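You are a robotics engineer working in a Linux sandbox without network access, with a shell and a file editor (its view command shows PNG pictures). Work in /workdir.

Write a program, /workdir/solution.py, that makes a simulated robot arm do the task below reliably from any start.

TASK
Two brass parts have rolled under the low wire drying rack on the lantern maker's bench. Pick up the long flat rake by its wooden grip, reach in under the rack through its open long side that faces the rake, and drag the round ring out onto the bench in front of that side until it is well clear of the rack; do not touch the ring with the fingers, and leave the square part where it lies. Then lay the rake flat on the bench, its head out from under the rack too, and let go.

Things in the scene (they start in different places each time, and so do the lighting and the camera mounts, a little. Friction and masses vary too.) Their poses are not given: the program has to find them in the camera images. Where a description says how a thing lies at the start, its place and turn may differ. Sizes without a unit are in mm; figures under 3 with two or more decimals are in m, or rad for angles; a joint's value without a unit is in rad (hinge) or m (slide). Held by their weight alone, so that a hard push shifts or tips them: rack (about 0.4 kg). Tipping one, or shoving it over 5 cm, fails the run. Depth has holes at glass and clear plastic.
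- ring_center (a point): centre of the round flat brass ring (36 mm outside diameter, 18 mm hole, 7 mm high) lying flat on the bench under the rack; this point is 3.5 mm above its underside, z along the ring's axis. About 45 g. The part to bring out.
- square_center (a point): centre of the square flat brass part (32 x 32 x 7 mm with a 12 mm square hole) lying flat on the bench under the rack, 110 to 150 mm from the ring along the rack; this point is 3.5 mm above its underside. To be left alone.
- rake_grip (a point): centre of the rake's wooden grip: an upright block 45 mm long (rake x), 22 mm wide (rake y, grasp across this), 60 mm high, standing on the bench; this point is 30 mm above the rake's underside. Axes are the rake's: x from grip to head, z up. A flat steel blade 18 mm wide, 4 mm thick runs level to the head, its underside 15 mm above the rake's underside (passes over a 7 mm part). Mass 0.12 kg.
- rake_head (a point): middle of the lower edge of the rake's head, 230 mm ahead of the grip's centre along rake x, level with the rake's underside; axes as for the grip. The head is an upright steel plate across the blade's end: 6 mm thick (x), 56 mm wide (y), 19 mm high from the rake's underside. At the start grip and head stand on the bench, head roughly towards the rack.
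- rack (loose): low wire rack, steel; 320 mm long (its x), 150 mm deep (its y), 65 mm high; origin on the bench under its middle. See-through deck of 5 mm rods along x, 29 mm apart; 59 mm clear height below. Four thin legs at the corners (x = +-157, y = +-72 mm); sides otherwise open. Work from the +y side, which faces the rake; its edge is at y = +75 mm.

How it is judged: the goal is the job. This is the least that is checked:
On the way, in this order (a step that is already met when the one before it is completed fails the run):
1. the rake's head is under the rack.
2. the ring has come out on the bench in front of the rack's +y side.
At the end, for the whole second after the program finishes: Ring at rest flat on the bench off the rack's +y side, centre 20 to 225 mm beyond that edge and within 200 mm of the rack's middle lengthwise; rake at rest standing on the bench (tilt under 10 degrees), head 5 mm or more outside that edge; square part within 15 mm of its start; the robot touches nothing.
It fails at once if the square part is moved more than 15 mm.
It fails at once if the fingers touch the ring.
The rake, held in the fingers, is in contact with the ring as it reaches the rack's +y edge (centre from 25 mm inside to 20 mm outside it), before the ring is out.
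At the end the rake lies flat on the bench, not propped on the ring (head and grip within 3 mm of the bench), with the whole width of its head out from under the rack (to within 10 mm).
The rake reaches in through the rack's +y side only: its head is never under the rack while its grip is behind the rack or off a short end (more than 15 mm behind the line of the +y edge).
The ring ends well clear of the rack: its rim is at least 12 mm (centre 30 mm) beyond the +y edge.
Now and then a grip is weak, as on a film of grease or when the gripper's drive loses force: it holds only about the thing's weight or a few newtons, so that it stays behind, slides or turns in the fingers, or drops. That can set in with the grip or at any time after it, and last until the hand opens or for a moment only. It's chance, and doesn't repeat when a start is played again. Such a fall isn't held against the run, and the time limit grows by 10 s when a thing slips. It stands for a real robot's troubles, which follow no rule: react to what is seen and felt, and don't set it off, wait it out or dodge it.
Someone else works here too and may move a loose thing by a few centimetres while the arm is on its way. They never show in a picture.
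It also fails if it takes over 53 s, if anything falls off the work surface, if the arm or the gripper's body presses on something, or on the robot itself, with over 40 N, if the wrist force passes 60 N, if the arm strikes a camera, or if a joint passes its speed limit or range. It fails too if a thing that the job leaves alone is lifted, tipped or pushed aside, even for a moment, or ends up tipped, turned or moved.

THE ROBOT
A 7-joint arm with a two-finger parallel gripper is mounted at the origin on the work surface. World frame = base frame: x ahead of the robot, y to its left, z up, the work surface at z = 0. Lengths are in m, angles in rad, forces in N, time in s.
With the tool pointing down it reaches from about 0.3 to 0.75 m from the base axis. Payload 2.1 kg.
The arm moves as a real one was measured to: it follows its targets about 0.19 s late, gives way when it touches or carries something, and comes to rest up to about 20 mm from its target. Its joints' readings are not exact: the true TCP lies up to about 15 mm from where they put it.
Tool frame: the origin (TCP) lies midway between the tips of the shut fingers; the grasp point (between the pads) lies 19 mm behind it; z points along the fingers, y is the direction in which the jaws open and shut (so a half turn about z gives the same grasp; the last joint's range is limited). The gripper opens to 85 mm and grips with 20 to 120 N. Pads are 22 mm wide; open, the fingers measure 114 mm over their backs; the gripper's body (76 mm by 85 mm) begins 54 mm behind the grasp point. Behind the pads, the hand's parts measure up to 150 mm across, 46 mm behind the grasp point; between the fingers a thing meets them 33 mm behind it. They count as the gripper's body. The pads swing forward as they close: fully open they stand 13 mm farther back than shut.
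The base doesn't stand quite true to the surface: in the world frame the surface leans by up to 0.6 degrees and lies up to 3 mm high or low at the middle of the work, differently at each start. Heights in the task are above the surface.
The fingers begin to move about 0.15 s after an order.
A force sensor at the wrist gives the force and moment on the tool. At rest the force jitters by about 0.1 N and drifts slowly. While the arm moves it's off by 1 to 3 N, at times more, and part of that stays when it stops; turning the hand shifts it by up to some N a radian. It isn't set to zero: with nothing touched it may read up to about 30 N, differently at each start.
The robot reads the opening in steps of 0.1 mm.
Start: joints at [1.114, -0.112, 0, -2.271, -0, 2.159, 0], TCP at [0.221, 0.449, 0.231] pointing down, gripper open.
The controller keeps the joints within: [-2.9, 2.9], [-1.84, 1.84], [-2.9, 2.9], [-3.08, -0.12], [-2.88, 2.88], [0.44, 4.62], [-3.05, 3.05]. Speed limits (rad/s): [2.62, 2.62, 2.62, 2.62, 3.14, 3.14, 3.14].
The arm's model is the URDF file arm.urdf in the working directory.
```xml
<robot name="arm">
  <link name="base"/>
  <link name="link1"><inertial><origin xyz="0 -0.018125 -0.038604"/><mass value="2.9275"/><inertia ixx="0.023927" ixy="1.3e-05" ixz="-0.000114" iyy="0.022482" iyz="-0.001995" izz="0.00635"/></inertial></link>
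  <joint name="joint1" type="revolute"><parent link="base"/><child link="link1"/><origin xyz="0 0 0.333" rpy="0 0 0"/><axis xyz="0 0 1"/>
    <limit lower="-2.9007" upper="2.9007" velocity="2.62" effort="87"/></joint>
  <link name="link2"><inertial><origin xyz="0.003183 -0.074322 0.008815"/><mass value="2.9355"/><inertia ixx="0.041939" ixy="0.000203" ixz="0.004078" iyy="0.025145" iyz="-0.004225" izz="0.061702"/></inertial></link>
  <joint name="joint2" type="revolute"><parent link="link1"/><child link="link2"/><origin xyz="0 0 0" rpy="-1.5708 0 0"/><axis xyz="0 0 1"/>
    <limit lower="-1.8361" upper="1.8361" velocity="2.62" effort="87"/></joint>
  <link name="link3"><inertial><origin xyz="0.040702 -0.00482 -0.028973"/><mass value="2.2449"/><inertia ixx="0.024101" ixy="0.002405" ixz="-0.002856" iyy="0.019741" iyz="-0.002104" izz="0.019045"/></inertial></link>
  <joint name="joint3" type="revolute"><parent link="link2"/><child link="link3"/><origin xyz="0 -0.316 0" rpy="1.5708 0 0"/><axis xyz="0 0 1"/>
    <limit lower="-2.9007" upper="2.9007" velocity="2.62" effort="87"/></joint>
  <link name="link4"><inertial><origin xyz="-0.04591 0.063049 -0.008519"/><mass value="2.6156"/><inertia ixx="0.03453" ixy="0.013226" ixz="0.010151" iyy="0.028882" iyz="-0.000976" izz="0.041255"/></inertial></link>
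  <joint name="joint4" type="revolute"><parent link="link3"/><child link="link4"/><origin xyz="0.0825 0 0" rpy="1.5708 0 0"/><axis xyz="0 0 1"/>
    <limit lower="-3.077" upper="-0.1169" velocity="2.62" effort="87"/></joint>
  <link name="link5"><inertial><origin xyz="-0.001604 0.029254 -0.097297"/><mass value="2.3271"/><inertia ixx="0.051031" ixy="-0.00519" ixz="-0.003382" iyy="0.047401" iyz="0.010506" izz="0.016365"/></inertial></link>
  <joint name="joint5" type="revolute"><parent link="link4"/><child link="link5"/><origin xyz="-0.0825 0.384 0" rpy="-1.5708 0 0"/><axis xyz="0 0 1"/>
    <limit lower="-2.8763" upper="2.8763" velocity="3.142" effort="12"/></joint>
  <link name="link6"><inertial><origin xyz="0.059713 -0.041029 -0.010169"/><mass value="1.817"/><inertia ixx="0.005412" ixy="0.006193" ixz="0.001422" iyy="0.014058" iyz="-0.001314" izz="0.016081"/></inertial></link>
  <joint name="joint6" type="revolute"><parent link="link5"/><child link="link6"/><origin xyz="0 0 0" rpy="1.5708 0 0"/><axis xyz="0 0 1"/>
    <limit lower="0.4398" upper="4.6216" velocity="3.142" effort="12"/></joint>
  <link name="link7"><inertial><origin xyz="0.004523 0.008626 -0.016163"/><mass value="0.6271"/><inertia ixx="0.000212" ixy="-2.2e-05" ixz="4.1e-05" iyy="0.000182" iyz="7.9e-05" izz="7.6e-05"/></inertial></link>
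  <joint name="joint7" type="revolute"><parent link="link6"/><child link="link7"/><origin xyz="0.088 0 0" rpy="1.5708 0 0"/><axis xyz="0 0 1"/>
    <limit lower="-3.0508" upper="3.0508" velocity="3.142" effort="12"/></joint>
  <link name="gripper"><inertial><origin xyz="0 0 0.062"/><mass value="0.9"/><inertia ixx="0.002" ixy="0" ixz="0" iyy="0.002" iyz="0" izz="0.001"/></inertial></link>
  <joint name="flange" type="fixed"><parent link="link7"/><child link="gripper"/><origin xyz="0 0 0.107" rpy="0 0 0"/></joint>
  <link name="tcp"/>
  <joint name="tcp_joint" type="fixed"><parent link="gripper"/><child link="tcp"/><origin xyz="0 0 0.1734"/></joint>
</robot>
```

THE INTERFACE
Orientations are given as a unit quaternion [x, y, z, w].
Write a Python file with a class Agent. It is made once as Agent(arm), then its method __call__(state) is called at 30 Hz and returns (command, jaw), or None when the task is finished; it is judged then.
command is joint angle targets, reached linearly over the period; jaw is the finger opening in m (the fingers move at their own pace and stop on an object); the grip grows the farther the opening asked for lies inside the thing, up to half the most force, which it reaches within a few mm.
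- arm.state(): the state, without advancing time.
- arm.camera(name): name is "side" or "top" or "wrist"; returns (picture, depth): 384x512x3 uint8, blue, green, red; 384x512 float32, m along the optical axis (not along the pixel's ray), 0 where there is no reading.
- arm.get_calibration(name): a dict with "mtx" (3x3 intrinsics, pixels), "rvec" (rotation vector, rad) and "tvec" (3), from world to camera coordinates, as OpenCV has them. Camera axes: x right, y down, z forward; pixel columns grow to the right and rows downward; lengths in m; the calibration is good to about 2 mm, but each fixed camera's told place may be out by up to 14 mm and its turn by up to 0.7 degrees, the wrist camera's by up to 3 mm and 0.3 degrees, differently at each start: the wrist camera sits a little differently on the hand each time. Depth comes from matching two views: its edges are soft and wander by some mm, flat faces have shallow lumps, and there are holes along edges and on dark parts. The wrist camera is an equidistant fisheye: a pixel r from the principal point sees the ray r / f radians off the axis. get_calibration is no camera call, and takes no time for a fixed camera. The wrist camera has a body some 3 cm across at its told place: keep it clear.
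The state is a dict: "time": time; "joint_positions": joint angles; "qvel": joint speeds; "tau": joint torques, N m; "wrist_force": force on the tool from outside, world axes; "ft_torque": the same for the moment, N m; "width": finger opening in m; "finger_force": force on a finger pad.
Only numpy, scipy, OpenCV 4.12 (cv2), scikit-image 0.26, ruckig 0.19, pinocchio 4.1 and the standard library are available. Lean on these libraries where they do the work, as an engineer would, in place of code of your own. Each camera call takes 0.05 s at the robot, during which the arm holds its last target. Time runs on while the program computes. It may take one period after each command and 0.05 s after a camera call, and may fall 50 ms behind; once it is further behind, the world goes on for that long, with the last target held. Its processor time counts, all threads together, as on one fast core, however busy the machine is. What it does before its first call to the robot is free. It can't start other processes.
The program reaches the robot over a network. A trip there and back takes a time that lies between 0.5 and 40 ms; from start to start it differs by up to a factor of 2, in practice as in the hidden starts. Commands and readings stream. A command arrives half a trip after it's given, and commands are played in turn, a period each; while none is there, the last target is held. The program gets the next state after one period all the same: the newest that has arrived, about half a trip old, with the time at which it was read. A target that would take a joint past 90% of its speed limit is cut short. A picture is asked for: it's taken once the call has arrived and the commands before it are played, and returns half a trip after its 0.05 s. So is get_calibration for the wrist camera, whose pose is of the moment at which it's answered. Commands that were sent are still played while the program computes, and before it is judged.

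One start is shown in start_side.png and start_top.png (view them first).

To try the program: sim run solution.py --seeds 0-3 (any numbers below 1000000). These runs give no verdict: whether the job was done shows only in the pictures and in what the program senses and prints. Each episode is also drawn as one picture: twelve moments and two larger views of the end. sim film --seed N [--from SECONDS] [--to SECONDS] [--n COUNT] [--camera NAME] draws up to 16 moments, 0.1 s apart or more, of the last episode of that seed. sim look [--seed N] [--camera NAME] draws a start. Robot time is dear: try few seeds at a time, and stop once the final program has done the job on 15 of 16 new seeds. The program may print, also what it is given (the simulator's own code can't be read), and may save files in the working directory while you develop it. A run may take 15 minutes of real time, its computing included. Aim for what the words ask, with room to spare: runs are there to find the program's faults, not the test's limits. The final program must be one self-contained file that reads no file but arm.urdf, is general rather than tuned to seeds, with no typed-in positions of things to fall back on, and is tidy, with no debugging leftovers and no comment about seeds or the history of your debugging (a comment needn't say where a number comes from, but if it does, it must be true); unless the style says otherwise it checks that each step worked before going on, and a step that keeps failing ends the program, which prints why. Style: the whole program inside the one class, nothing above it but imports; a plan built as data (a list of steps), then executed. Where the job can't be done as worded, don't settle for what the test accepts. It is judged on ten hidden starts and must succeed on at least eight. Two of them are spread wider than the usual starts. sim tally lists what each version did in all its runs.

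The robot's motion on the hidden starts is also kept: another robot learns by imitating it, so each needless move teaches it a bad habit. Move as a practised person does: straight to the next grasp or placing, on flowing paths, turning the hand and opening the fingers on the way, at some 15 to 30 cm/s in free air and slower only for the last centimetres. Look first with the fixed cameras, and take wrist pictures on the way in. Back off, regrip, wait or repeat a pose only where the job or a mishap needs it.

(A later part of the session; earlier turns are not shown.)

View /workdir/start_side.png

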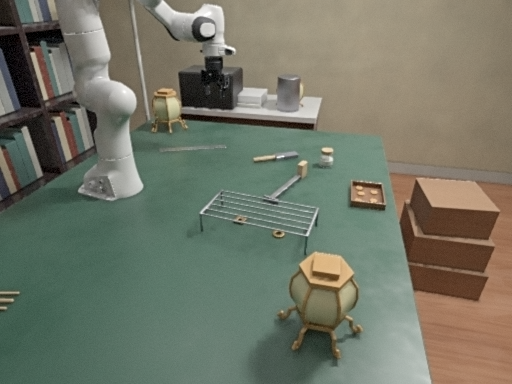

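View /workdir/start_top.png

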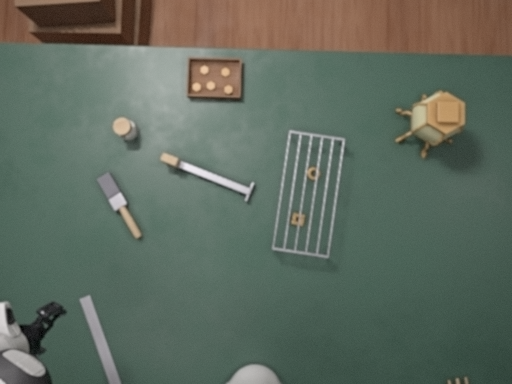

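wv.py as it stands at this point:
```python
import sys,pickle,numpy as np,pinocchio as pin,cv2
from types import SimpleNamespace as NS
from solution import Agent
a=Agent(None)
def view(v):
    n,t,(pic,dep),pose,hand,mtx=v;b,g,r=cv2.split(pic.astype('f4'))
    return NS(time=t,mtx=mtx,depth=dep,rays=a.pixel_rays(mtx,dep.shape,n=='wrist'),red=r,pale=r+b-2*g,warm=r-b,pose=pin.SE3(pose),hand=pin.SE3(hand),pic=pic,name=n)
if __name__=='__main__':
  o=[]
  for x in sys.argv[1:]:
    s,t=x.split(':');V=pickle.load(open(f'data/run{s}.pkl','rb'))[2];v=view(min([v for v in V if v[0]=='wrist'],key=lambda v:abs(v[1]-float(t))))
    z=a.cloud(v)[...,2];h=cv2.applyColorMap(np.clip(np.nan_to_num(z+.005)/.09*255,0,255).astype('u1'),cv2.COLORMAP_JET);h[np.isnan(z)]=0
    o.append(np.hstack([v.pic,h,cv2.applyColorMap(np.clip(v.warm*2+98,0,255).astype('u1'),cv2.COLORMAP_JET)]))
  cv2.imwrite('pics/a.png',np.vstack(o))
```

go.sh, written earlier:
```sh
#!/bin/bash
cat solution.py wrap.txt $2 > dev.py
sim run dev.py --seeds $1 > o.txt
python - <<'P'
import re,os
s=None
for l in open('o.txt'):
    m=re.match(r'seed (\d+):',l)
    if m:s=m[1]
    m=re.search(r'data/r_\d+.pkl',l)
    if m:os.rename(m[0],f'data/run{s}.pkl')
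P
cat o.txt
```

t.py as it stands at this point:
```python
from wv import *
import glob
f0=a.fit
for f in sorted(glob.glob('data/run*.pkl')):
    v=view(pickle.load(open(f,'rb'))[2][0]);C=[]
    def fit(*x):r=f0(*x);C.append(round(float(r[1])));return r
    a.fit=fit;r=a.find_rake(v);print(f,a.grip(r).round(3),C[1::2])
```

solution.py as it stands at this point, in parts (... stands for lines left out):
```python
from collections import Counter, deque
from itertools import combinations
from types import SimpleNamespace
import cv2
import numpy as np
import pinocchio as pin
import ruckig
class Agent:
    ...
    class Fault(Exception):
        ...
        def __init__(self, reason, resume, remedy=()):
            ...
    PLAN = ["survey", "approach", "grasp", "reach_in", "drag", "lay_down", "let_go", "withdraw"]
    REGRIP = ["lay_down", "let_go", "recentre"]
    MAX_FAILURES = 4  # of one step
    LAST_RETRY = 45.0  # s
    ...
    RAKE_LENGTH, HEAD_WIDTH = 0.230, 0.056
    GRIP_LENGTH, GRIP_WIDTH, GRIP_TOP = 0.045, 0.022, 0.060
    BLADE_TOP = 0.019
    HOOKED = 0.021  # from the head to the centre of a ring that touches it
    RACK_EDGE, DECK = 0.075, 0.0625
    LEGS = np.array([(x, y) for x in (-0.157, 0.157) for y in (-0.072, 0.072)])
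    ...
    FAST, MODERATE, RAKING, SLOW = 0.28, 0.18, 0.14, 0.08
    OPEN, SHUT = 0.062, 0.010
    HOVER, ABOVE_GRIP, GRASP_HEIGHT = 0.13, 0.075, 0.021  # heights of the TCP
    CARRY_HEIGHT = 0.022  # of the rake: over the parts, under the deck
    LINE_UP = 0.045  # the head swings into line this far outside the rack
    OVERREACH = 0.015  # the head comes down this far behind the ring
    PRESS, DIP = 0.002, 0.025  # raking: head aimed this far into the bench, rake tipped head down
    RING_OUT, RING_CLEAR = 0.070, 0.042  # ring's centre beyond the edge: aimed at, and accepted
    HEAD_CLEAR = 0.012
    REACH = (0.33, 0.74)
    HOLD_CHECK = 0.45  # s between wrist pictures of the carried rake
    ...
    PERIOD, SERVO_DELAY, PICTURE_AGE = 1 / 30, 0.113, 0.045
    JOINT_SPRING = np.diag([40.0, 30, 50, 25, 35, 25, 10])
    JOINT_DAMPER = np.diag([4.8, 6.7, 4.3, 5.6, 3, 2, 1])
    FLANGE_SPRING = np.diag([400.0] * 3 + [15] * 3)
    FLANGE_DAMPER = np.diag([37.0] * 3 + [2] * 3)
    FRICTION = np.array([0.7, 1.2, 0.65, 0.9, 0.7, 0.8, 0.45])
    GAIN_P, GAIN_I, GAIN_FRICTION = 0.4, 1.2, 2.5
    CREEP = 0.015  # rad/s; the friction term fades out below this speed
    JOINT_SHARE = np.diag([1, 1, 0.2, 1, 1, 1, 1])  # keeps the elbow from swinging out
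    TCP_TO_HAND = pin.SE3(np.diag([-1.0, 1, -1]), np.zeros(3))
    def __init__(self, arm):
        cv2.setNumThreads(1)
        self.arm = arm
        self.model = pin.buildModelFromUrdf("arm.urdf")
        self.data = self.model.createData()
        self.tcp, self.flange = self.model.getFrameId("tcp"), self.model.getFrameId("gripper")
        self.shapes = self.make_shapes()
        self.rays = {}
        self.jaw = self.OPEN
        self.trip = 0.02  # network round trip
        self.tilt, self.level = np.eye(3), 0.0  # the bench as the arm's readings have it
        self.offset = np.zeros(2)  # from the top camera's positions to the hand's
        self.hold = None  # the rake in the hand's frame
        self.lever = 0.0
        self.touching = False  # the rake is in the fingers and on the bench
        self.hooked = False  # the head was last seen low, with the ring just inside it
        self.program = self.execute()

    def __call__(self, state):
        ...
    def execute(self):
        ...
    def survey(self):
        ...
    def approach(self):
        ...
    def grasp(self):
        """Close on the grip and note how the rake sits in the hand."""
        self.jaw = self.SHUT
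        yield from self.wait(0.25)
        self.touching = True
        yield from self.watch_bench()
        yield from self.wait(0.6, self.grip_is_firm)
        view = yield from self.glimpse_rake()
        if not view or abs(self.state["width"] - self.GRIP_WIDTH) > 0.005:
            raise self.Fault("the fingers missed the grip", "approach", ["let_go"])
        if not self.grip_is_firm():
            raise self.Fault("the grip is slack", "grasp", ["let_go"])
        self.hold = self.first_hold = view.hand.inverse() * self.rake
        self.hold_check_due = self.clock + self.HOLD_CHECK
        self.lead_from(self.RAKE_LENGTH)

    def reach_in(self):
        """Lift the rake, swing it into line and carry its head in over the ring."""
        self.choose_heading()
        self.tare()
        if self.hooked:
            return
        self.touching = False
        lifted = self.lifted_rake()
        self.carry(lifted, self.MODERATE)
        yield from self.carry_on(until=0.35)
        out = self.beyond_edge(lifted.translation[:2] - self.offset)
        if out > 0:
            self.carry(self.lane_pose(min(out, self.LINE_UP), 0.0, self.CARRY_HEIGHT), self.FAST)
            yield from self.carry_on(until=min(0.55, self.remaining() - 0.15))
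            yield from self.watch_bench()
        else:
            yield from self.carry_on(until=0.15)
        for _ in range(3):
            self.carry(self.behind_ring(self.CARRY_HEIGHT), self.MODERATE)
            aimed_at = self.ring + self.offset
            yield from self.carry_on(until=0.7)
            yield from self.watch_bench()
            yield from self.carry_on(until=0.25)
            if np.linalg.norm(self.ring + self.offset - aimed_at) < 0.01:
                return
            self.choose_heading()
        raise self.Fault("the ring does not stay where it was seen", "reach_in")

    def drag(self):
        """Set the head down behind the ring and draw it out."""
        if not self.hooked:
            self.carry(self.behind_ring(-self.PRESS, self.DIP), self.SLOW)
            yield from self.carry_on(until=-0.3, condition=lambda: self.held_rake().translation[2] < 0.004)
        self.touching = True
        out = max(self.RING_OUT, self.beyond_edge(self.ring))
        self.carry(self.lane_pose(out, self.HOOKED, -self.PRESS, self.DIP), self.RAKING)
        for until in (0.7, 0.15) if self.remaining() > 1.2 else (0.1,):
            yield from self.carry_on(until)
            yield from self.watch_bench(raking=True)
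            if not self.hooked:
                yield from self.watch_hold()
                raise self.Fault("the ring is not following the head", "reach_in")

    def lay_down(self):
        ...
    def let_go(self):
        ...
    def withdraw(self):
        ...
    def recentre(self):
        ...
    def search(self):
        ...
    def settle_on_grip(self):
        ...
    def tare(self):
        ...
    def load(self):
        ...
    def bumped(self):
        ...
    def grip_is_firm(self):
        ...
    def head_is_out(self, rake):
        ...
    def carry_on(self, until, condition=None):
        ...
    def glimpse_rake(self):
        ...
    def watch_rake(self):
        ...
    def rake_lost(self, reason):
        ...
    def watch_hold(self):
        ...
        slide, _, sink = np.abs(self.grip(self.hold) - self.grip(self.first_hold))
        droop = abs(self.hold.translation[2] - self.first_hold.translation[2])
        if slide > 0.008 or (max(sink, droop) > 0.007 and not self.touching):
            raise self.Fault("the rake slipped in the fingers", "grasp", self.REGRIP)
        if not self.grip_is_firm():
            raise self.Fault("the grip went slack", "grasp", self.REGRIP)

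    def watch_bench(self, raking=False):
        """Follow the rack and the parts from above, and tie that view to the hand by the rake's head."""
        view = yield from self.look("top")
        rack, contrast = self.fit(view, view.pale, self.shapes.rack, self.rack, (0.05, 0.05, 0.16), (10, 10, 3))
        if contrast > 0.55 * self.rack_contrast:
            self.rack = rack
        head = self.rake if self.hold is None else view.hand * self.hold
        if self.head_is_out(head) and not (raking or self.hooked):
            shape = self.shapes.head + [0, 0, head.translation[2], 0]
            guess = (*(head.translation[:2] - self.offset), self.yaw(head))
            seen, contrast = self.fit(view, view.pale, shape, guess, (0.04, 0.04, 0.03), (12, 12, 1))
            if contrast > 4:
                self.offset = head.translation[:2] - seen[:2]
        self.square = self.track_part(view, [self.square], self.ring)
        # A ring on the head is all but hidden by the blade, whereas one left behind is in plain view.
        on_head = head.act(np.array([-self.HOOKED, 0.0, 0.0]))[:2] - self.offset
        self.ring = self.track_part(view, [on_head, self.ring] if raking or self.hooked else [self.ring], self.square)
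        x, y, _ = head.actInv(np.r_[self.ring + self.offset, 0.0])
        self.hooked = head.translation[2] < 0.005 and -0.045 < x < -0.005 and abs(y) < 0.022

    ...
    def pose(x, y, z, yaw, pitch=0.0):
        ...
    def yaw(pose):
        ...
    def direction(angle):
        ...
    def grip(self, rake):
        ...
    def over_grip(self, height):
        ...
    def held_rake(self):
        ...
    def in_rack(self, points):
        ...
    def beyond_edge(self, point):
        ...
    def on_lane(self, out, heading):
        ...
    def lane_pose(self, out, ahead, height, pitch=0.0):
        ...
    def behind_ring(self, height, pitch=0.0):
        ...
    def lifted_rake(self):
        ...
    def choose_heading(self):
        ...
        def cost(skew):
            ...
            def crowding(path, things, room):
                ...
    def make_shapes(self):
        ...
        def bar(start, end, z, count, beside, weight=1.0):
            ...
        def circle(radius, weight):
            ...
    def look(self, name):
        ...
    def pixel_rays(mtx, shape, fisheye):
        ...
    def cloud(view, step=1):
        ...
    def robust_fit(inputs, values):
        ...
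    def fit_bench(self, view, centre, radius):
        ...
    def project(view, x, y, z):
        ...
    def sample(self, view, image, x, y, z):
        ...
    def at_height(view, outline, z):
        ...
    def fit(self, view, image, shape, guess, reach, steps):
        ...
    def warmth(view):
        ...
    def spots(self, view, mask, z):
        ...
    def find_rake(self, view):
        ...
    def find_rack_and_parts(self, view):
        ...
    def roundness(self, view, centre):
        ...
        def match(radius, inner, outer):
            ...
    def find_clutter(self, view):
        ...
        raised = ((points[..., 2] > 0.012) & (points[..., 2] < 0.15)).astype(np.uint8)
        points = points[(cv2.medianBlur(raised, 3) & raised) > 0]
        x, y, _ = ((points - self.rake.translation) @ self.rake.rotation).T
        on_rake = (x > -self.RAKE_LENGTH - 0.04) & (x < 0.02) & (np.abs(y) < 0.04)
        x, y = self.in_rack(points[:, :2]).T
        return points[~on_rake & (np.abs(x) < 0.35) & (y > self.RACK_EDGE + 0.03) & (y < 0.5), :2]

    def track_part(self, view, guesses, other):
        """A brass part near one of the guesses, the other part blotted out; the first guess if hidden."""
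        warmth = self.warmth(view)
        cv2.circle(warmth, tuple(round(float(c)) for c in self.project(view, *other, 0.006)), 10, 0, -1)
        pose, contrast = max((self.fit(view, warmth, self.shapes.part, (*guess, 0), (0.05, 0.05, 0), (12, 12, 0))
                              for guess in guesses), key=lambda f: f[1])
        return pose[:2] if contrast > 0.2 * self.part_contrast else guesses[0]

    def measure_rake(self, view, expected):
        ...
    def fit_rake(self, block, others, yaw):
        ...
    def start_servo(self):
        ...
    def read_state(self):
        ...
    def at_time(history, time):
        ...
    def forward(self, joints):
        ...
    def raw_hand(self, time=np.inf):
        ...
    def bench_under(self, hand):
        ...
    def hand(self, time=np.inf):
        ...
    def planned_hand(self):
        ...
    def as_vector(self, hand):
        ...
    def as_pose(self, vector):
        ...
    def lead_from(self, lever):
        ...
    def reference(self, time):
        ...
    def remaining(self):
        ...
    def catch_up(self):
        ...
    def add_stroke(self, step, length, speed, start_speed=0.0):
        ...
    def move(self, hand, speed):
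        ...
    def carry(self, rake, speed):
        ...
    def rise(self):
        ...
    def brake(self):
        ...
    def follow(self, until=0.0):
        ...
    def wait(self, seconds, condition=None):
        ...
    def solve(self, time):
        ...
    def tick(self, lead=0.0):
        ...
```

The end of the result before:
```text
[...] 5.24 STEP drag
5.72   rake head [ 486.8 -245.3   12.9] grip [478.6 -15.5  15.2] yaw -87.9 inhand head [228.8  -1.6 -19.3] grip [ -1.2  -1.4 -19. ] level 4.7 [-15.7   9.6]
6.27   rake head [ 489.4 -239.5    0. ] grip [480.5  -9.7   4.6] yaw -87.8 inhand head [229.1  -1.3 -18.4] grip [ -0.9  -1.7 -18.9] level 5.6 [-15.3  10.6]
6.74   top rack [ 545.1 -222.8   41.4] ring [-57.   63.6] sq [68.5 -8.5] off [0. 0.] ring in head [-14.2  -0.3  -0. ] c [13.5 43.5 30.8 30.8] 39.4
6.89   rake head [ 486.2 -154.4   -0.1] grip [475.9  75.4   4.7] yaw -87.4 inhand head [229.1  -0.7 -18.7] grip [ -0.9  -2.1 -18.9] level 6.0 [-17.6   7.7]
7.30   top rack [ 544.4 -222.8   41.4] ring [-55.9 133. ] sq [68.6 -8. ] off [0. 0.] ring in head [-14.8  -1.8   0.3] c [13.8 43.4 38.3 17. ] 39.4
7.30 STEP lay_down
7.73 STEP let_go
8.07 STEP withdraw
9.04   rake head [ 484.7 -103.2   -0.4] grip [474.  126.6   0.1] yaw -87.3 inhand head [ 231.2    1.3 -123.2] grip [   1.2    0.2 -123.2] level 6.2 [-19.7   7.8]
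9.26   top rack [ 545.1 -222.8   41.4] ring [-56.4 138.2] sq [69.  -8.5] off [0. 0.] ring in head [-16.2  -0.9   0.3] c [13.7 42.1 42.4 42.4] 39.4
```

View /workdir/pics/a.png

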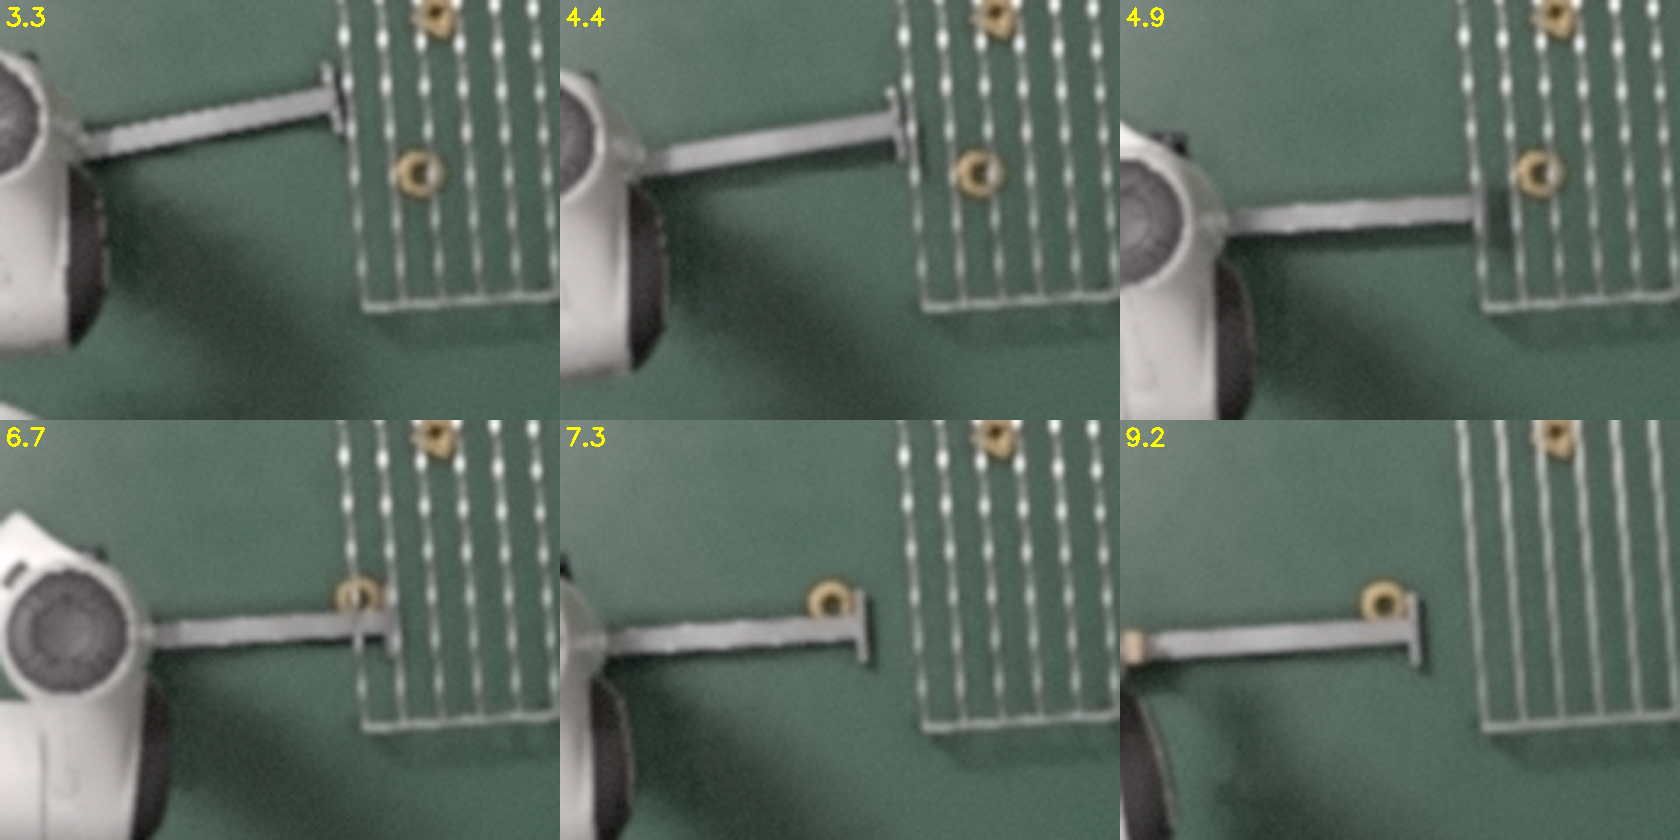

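```bash
cd /workdir; cp solution.py sol_v13.py; python - <<'E'
s=open('solution.py').read()
i=s.index("        if self.head_is_out(head) and not (raking");j=s.index("        self.square = self.track_part")
s=s[:i]+'''        if self.beyond_edge(head.translation[:2] - self.offset) > -0.04 and not (raking or self.hooked):
            self.offset = head.translation[:2] - self.find_head(view, head)
'''+s[j:]
s=s.replace('''    def track_part(''','''    def find_head(self, view, head):
        """Where the top camera has the head that the hand knows to be at this pose."""
        shape = self.shapes.head + [0, 0, head.translation[2], 0]
        # Rods look the same all along the rack, so taking off a copy of the shape to either side cancels them.
        along_rods = np.r_[0.065 * self.direction(self.rack[2] - self.yaw(head)), 0, 0]
        shape = np.vstack([shape] + [(shape + side * along_rods) * [1, 1, 1, -0.5] for side in (-1, 1)])
        guess = head.translation[:2] - self.offset
        seen, contrast = self.fit(view, view.pale, shape, (*guess, self.yaw(head)), (0.045, 0.045, 0.03), (14, 14, 1))
        return seen[:2] if contrast > 2 else guess

    def track_part(''')
open('solution.py','w').write(s)
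E
cat > t4.py <<'E'
from wv import *
import glob,time
np.set_printoptions(suppress=True,precision=0,linewidth=220)
f0=a.fit
def fit(*x):r=f0(*x);a.c=r[1];return r
a.fit=fit;tm=0
for f in sorted(glob.glob('data/run*.pkl'),key=lambda f:int(f[8:-4])):
    L,E,V=pickle.load(open(f,'rb'));V=[view(v) for v in V];a.rake=a.find_rake(V[0]);a.rack,_=a.find_rack_and_parts(V[0])
    T=np.array([l[0]['time'] for l in L]);drag=min(float(e.split()[0]) for e in E if 'STEP drag' in e);out=[]
    for k,v in enumerate(V):
        if v.name!='top' or k==0 or v.time>drag:continue
        w=min([w for w in V if w.name=='wrist' and w.hand.translation[2]<.06],key=lambda w:abs(w.time-v.time)+(9 if w.time<v.time-.9 else 0))
        m=a.measure_rake(w,w.hand*a.pose(.23,0,-.021,0))
        if m is None:continue
        h=v.hand*w.hand.inverse()*m;a.offset=np.zeros(2);t=time.process_time();p=a.find_head(v,h);tm=max(tm,time.process_time()-t);c=a.c
        old=f0(v,v.pale,a.shapes.head+[0,0,h.translation[2],0],(*h.translation[:2],a.yaw(h)),(.04,.04,.03),(12,12,1))[0][:2]
        out.append('out%4.0f %s c%.0f old%s'%(a.beyond_edge(p)*1e3,(h.translation[:2]-p)*1e3,c,(h.translation[:2]-old)*1e3))
    print(f[8:-4],' | '.join(out))
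print(tm)
E
OMP_NUM_THREADS=1 python t4.py
```

```text
0 out 128 [ 2. -4.] c6 old[ 0. -4.] | out -16 [  0. -10.] c6 old[ -2. -19.]
1 out  25 [ 20. -27.] c9 old[ 22. -27.] | out  55 [ 28. -25.] c7 old[ 29. -25.] | out -49 [ 23. -30.] c5 old[ 23. -46.]
2 out 256 [-4. -5.] c8 old[-5. -5.] | out 126 [ -4. -11.] c6 old[ -3. -11.] | out -26 [ -6. -16.] c4 old[-12. -33.]
3 out 183 [11. 10.] c8 old[11. 10.] | out 126 [12.  4.] c8 old[12.  4.] | out -50 [10.  0.] c6 old[  8. -17.]
4 out 179 [20. -6.] c9 old[18. -7.] | out 109 [ 22. -10.] c9 old[ 21. -10.] | out -36 [ 16. -11.] c7 old[ 20. -14.]
5 out  94 [11. -9.] c6 old[ 9. -9.] | out  78 [  8. -10.] c6 old[  9. -10.] | out -38 [ 12. -14.] c5 old[  9. -14.]
6 out  21 [11. -2.] c7 old[13. -5.] | out  23 [12. -3.] c7 old[12. -3.] | out -34 [16. -4.] c6 old[13. -4.]
7 out 151 [12.  0.] c6 old[12.  0.] | out 109 [10. -2.] c7 old[10. -2.] | out -29 [  7. -11.] c5 old[ 8. -6.]
8 out 238 [8. 4.] c9 old[9. 4.] | out 131 [12. -0.] c8 old[12. -0.] | out -44 [8. 0.] c6 old[ 9. -5.]
9 out 169 [ -3. -11.] c4 old[ -3. -11.] | out  87 [ -5. -12.] c5 old[ -4. -12.] | out -17 [ -5. -35.] c3 old[ -5. -17.]
10 out 213 [14. -5.] c8 old[14. -5.] | out 108 [14. -8.] c7 old[14. -8.] | out -16 [ 10. -10.] c6 old[ 10. -20.]
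11 out 232 [21.  3.] c9 old[21.  3.] | out 124 [24. -4.] c8 old[24. -3.] | out -19 [23. -6.] c6 old[ 20. -18.]
12 out 127 [  9. -13.] c6 old[  8. -13.] | out  79 [ 10. -16.] c6 old[ 11. -17.] | out -21 [ 11. -23.] c4 old[  7. -41.]
13 out 109 [ -6. -10.] c5 old[-5. -9.] | out  73 [  5. -18.] c3 old[  4. -19.] | out -14 [ -3. -21.] c3 old[ -2. -30.] | out-116 [0. 0.] c2 old[ 6. 38.] | out-101 [-10. -21.] c2 old[-1. 28.]
14 out 183 [ 14. -13.] c8 old[ 14. -13.] | out  84 [ 12. -15.] c8 old[ 12. -15.] | out -66 [  6. -18.] c5 old[  8. -18.]
15 out 164 [ 16. -10.] c6 old[ 16. -10.] | out 110 [ 13. -13.] c6 old[ 12. -13.] | out -39 [  7. -14.] c5 old[  9. -15.]
16 out 254 [22.  5.] c6 old[22.  5.] | out 254 [22.  5.] c6 old[21.  5.] | out 126 [18.  1.] c5 old[19.  1.] | out -53 [17. -1.] c4 old[ 16. -20.]
17 out 122 [ 24. -18.] c5 old[ 24. -18.] | out 100 [32.  2.] c5 old[31.  2.] | out  87 [ 25. -18.] c5 old[ 24. -18.] | out  84 [ 24. -20.] c5 old[ 24. -20.] | out -70 [ 25. -18.] c3 old[ 24. -22.]
1005 out   5 [22.  5.] c7 old[25. 11.] | out   5 [20.  5.] c7 old[20. 10.] | out  -8 [28.  2.] c6 old[21. -0.]
0.011664534000000004
```

```bash
cd /workdir; python - <<'E'
s=open('solution.py').read()
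def rep(a,b):
    global s
    assert s.count(a)==1,(a,s.count(a));s=s.replace(a,b)
rep('''        if self.beyond_edge(head.translation[:2] - self.offset) > -0.04 and not (raking or self.hooked):
            self.offset = head.translation[:2] - self.find_head(view, head)
''','''        in_the_open = self.beyond_edge(head.translation[:2] - self.offset) > 0.005 and not self.hooked
        if tie and (in_the_open or not self.tied):
            self.tie_to_hand(view, head)
''')
rep('''    def watch_bench(self, raking=False):
        """Follow the rack and the parts from above, and tie that view to the hand by the rake's head."""''','''    def watch_bench(self, tie=False, raking=False):
        """Follow the rack and the parts from above; with tie, also match that view to the hand."""''')
rep('''    def find_head(self, view, head):
        """Where the top camera has the head that the hand knows to be at this pose."""''','''    def tie_to_hand(self, view, head):
        """Take the offset from where the top camera has the head that the hand knows to be at this pose."""''')
rep('''        return seen[:2] if contrast > 2 else guess
''','''        if contrast > 2:
            self.offset, self.tied = head.translation[:2] - seen[:2], True
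''')
rep('''        self.touching = True
        yield from self.watch_bench()
''','''        self.touching = True
        yield from self.watch_bench(tie=True)
''')
rep('''            yield from self.carry_on(until=min(0.55, self.remaining() - 0.15))
            yield from self.watch_bench()
''','''            yield from self.carry_on(until=min(0.7, self.remaining() - 0.1))
            yield from self.watch_hold()
            yield from self.watch_bench(tie=True)
''')
rep("        self.hold = None  #","        self.tied = False  # the offset has been measured\n        self.hold = None  #")
rep("        self.lever = 0.0\n","        self.lever = 0.0  # how far ahead of the hand the point lies that moves in straight lines\n")
open('solution.py','w').write(s)
E
awk 'length>120{print FNR}' solution.py; ./go.sh 1005 | grep -v 'data/\|drawn\|printed'; python show.py 1005 p | grep top | cut -c1-180
```

View /workdir/pics/a.png

```text
seed 1005: ran (10.57 s, 0.18 s of it while the program computed)
  peaks (forces smoothed over 0.04 s; joint_speed as a share of its limit): {'wrist_N': 5.17, 'joint_speed': 0.35}
    Done: the ring's centre is 66 mm beyond the rack's edge.
1 run
3.38   top rack [ 545.1 -222.8   41.4] ring [-58.   15.5] sq [69.  -8.5] off [24.9  3.6] ring in head [ 56.7 -69.9   0.4] c [13.3  7.2 43.3 38.4] 39.4
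4.35   top rack [ 545.7 -222.8   41.4] ring [-58.6  15.6] sq [68.5 -7.4] off [20.9  3.2] ring in head [ 61.7 -55.7 -21.3] c [13.3  6.7 43.4 38.4] 39.4
4.91   top rack [ 545.1 -222.8   41.4] ring [-58.   15.5] sq [69.  -8.5] off [20.9  3.2] ring in head [ 39.4  -1.7 -21.9] c [13.2 43.3 37.3] 39.4
6.76   top rack [ 545.7 -222.8   41.4] ring [-59.6  67.2] sq [67.9 -7.4] off [20.9  3.2] ring in head [-16.5  -1.2  -0.4] c [13.1 43.2 13.6 13.6] 39.4
7.31   top rack [ 545.1 -222.8   41.4] ring [-59.1 136.9] sq [69.  -8.5] off [20.9  3.2] ring in head [-17.5  -2.8  -0. ] c [13.7 43.5 20.3  8.2] 39.4
9.27   top rack [ 545.1 -222.8   41.4] ring [-59.1 141.3] sq [69.  -8.5] off [20.9  3.2] ring in head [-19.5  -2.7  -0.2] c [13.8 42.4 19.4 19.4] 39.4
```

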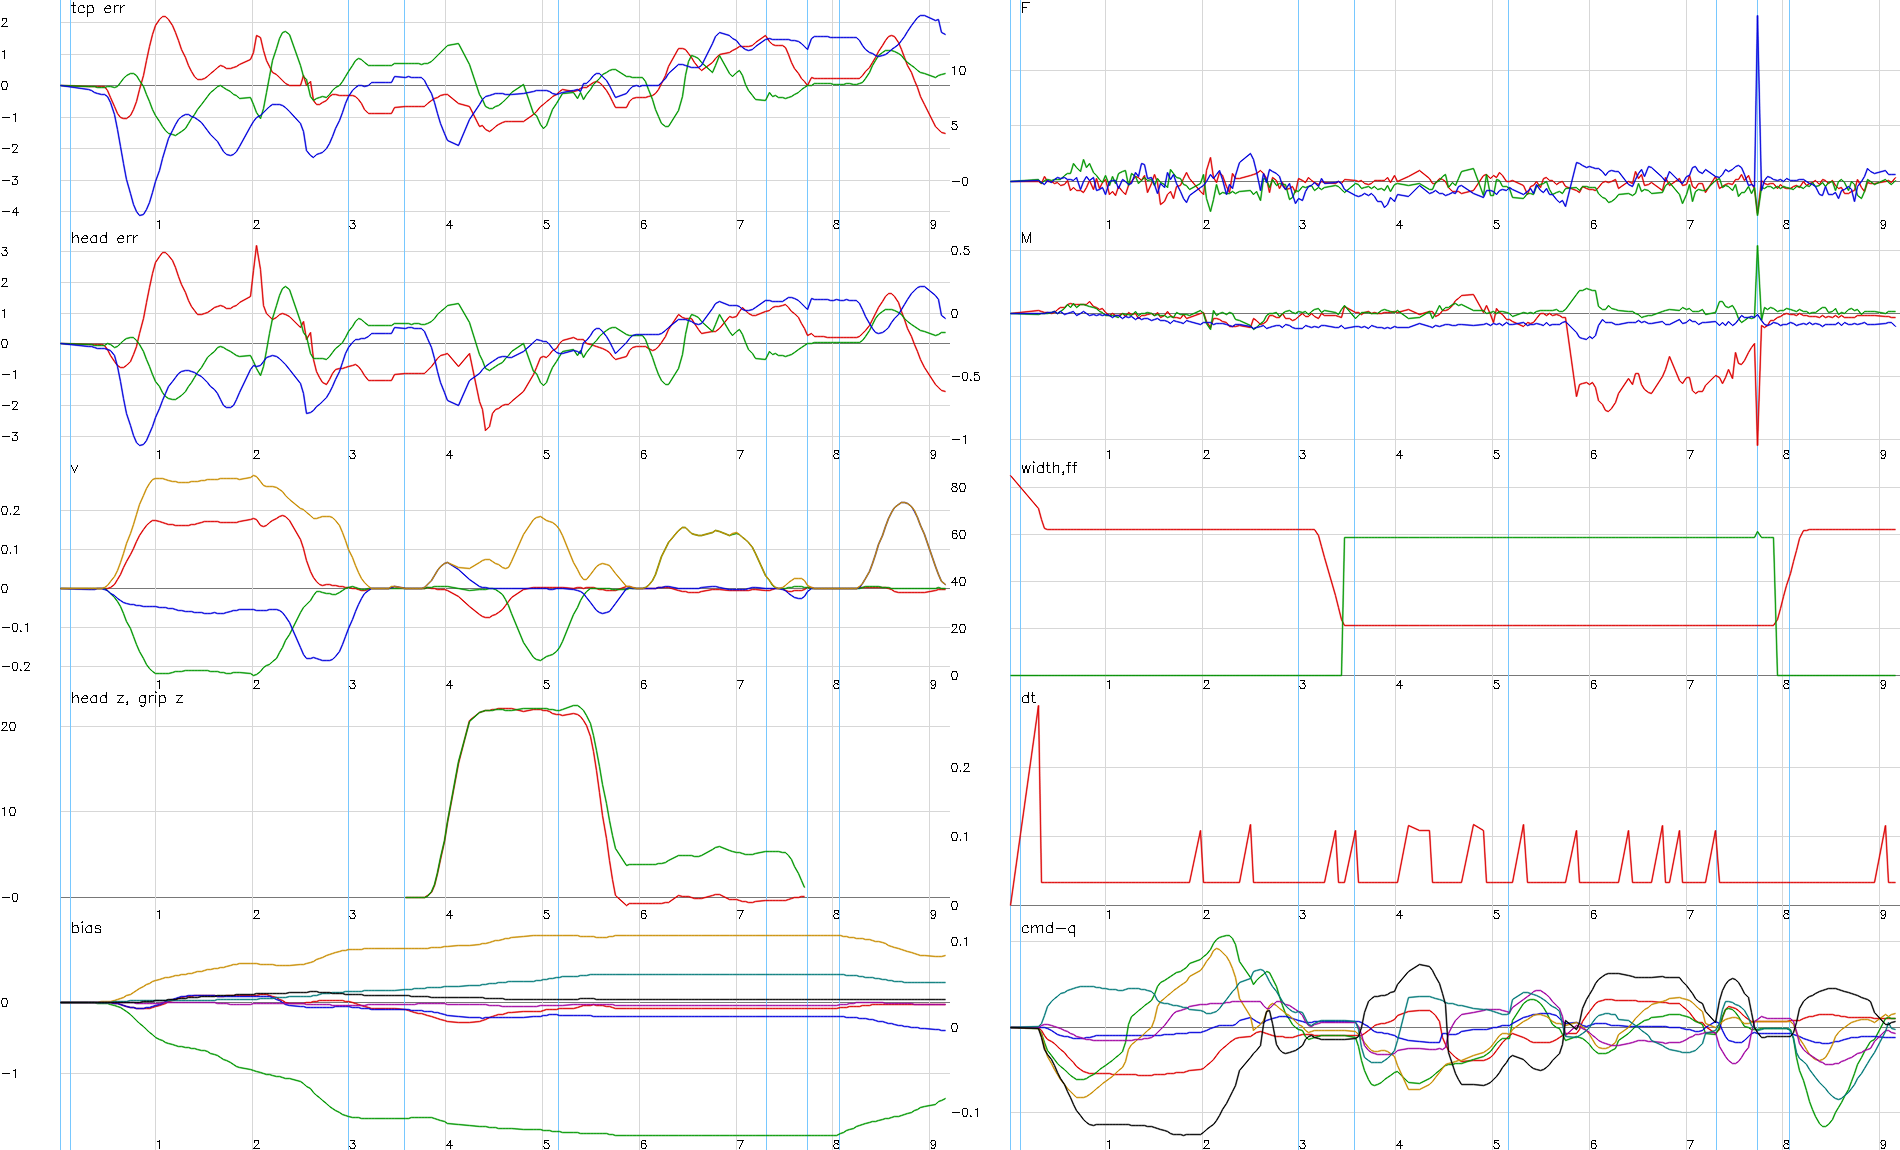

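```bash
cd /workdir; (sim run solution.py --seeds 2000-2007; sim run solution.py --seeds 2008-2015) | grep -v 'printed\|drawn' | sed 's/(forces smoothed.*limit)//'; python - <<'E'
import cv2,glob,numpy as np
o=[]
for s in range(2000,2016):
    im=cv2.imread(sorted(glob.glob(f'pics/film_*_{s}.png'))[-1])[675:]
    t=np.hstack([im[0:300,190:380],im[70:370,740:1120]]);cv2.putText(t,str(s),(195,20),0,.7,(0,255,255),2);o.append(t)
cv2.imwrite('pics/a.png',np.vstack([np.hstack(o[i:i+4]) for i in range(0,16,4)]))
E
sim tally | tail -3
```

View /workdir/pics/a.png

```text
seed 2000: ran (11.22 s, 0.2 s of it while the program computed)
  peaks : {'wrist_N': 3.08, 'joint_speed': 0.32}; upsets: ['rake was moved 18 mm at 1.6 s']
    Done: the ring's centre is 67 mm beyond the rack's edge.
seed 2001: ran (10.56 s, 0.22 s of it while the program computed)
  peaks : {'wrist_N': 4.56, 'joint_speed': 0.47}
    Done: the ring's centre is 68 mm beyond the rack's edge.
seed 2002: ran (10.77 s, 0.2 s of it while the program computed)
  peaks : {'wrist_N': 4.41, 'joint_speed': 0.57}
    Done: the ring's centre is 71 mm beyond the rack's edge.
seed 2003: ran (11.51 s, 0.21 s of it while the program computed)
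  peaks : {'wrist_N': 5.26, 'joint_speed': 0.28}
    Done: the ring's centre is 67 mm beyond the rack's edge.
seed 2004: ran (11.47 s, 0.1 s of it while the program computed)
  peaks : {'wrist_N': 5.19, 'joint_speed': 0.3}; upsets: ['rake was moved 35 mm at 1.6 s']
    Done: the ring's centre is 66 mm beyond the rack's edge.
seed 2005: ran (11.62 s, 0.15 s of it while the program computed)
  peaks : {'wrist_N': 3.76, 'joint_speed': 0.36}; upsets: ['rake was moved 27 mm at 1.6 s']
    Done: the ring's centre is 67 mm beyond the rack's edge.
seed 2006: ran (11.07 s, 0.18 s of it while the program computed)
  peaks : {'wrist_N': 3.75, 'joint_speed': 0.4}; upsets: ['rake was moved 24 mm at 1.7 s']
    Done: the ring's centre is 69 mm beyond the rack's edge.
seed 2007: ran (10.9 s, 0.12 s of it while the program computed)
  peaks : {'wrist_N': 3.97, 'joint_speed': 0.48}; upsets: ['rake was moved 34 mm at 1.2 s']
    Done: the ring's centre is 69 mm beyond the rack's edge.
8 run
seed 2008: ran (11.27 s, 0.17 s of it while the program computed)
  peaks : {'wrist_N': 2.36, 'joint_speed': 0.33}
    Done: the ring's centre is 69 mm beyond the rack's edge.
seed 2009: ran (11.07 s, 0.21 s of it while the program computed)
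  peaks : {'wrist_N': 4.95, 'joint_speed': 0.24}; upsets: ['rake was moved 31 mm at 1.5 s']
    Done: the ring's centre is 69 mm beyond the rack's edge.
seed 2010: ran (10.79 s, 0.2 s of it while the program computed)
  peaks : {'wrist_N': 3.48, 'joint_speed': 0.5}
    Done: the ring's centre is 68 mm beyond the rack's edge.
seed 2011: ran (11.82 s, 0.22 s of it while the program computed)
  peaks : {'wrist_N': 4.4, 'joint_speed': 0.37}; upsets: ['rake was moved 30 mm at 1.8 s']
    Done: the ring's centre is 69 mm beyond the rack's edge.
seed 2012: ran (11.02 s, 0.08 s of it while the program computed)
  peaks : {'wrist_N': 4.74, 'joint_speed': 0.24}
    Done: the ring's centre is 69 mm beyond the rack's edge.
seed 2013: ran (10.94 s, 0.16 s of it while the program computed)
  peaks : {'wrist_N': 3.9, 'joint_speed': 0.31}; upsets: ['rake was moved 24 mm at 1.4 s']
    Done: the ring's centre is 67 mm beyond the rack's edge.
seed 2014: ran (10.83 s, 0.16 s of it while the program computed)
  peaks : {'wrist_N': 4.1, 'joint_speed': 0.31}; upsets: ['rake was moved 28 mm at 1.7 s']
    Done: the ring's centre is 69 mm beyond the rack's edge.
seed 2015: ran (10.98 s, 0.09 s of it while the program computed)
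  peaks : {'wrist_N': 3.71, 'joint_speed': 0.43}; upsets: ['rake was moved 31 mm at 1.4 s']
    Done: the ring's centre is 66 mm beyond the rack's edge.
8 run
version 14, dev.py: 1 runs, on seeds 1005; peak wrist force 4 N, highest fall 0 mm, largest shift of a thing to be left alone 0 mm
version 15, dev.py: 1 runs, on seeds 1005; peak wrist force 5 N, highest fall 0 mm, largest shift of a thing to be left alone 0 mm
version 16, solution.py as it stands: 16 runs, on seeds 2000-2015; peak wrist force 5 N, highest fall 0 mm, largest shift of a thing to be left alone 0 mm
```

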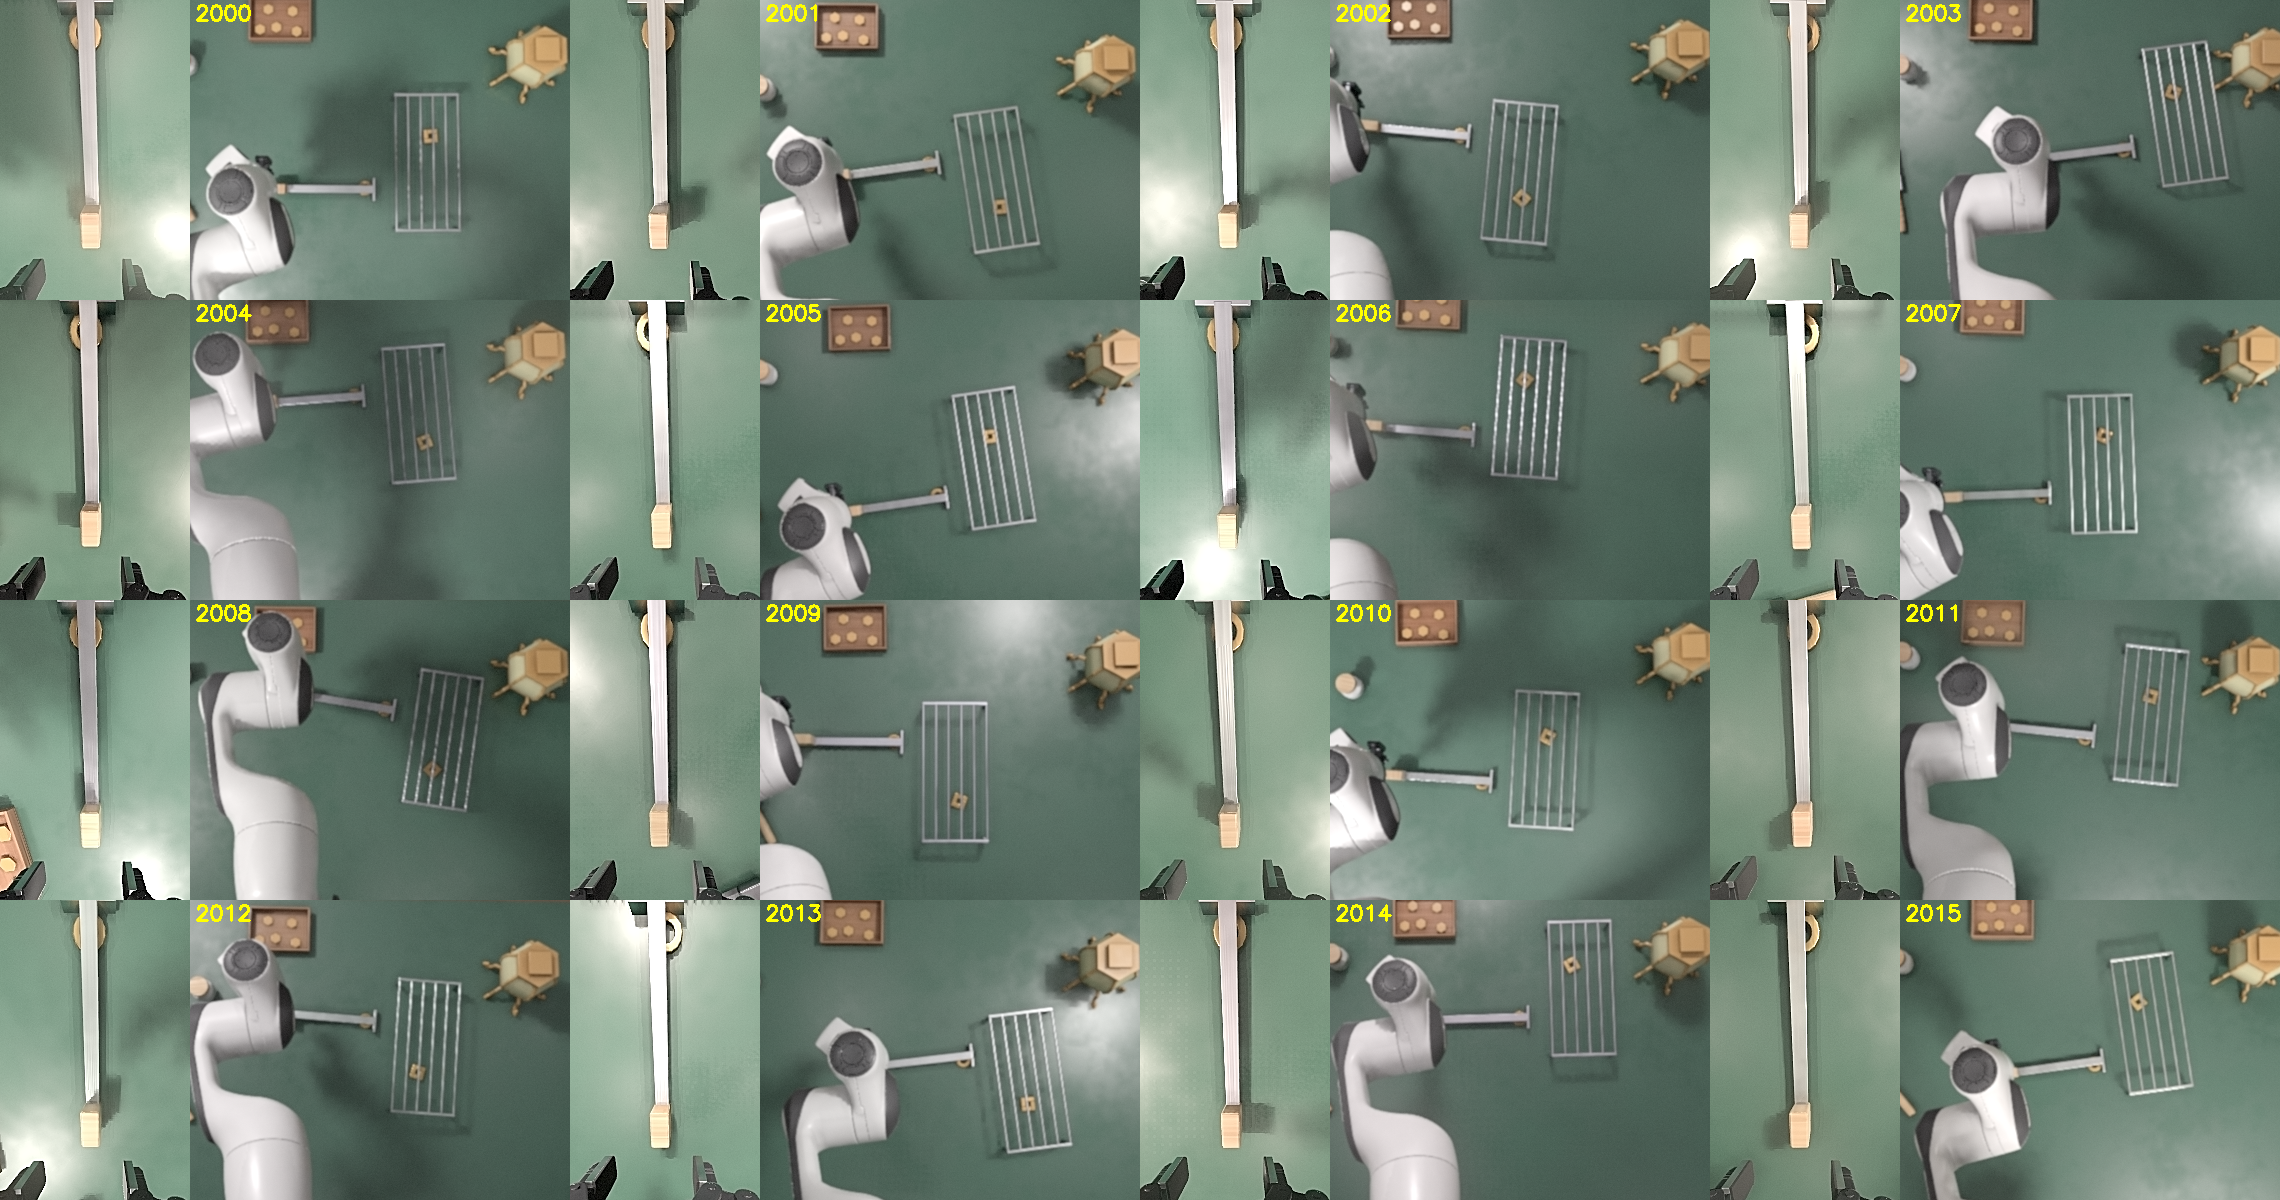

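```bash
cd /workdir; mkdir -p dev; for f in *; do case $f in solution.py|arm.urdf|start_*.png|pics|dev) ;; *) mv "$f" dev/;; esac; done; ls; grep -n -i 'seed\|debug\|pickle\|open(' solution.py; sim tally | tail -1
```

```text
arm.urdf
dev
pics
solution.py
start_side.png
start_top.png
version 16, solution.py as it stands: 16 runs, on seeds 2000-2015; peak wrist force 5 N, highest fall 0 mm, largest shift of a thing to be left alone 0 mm
```

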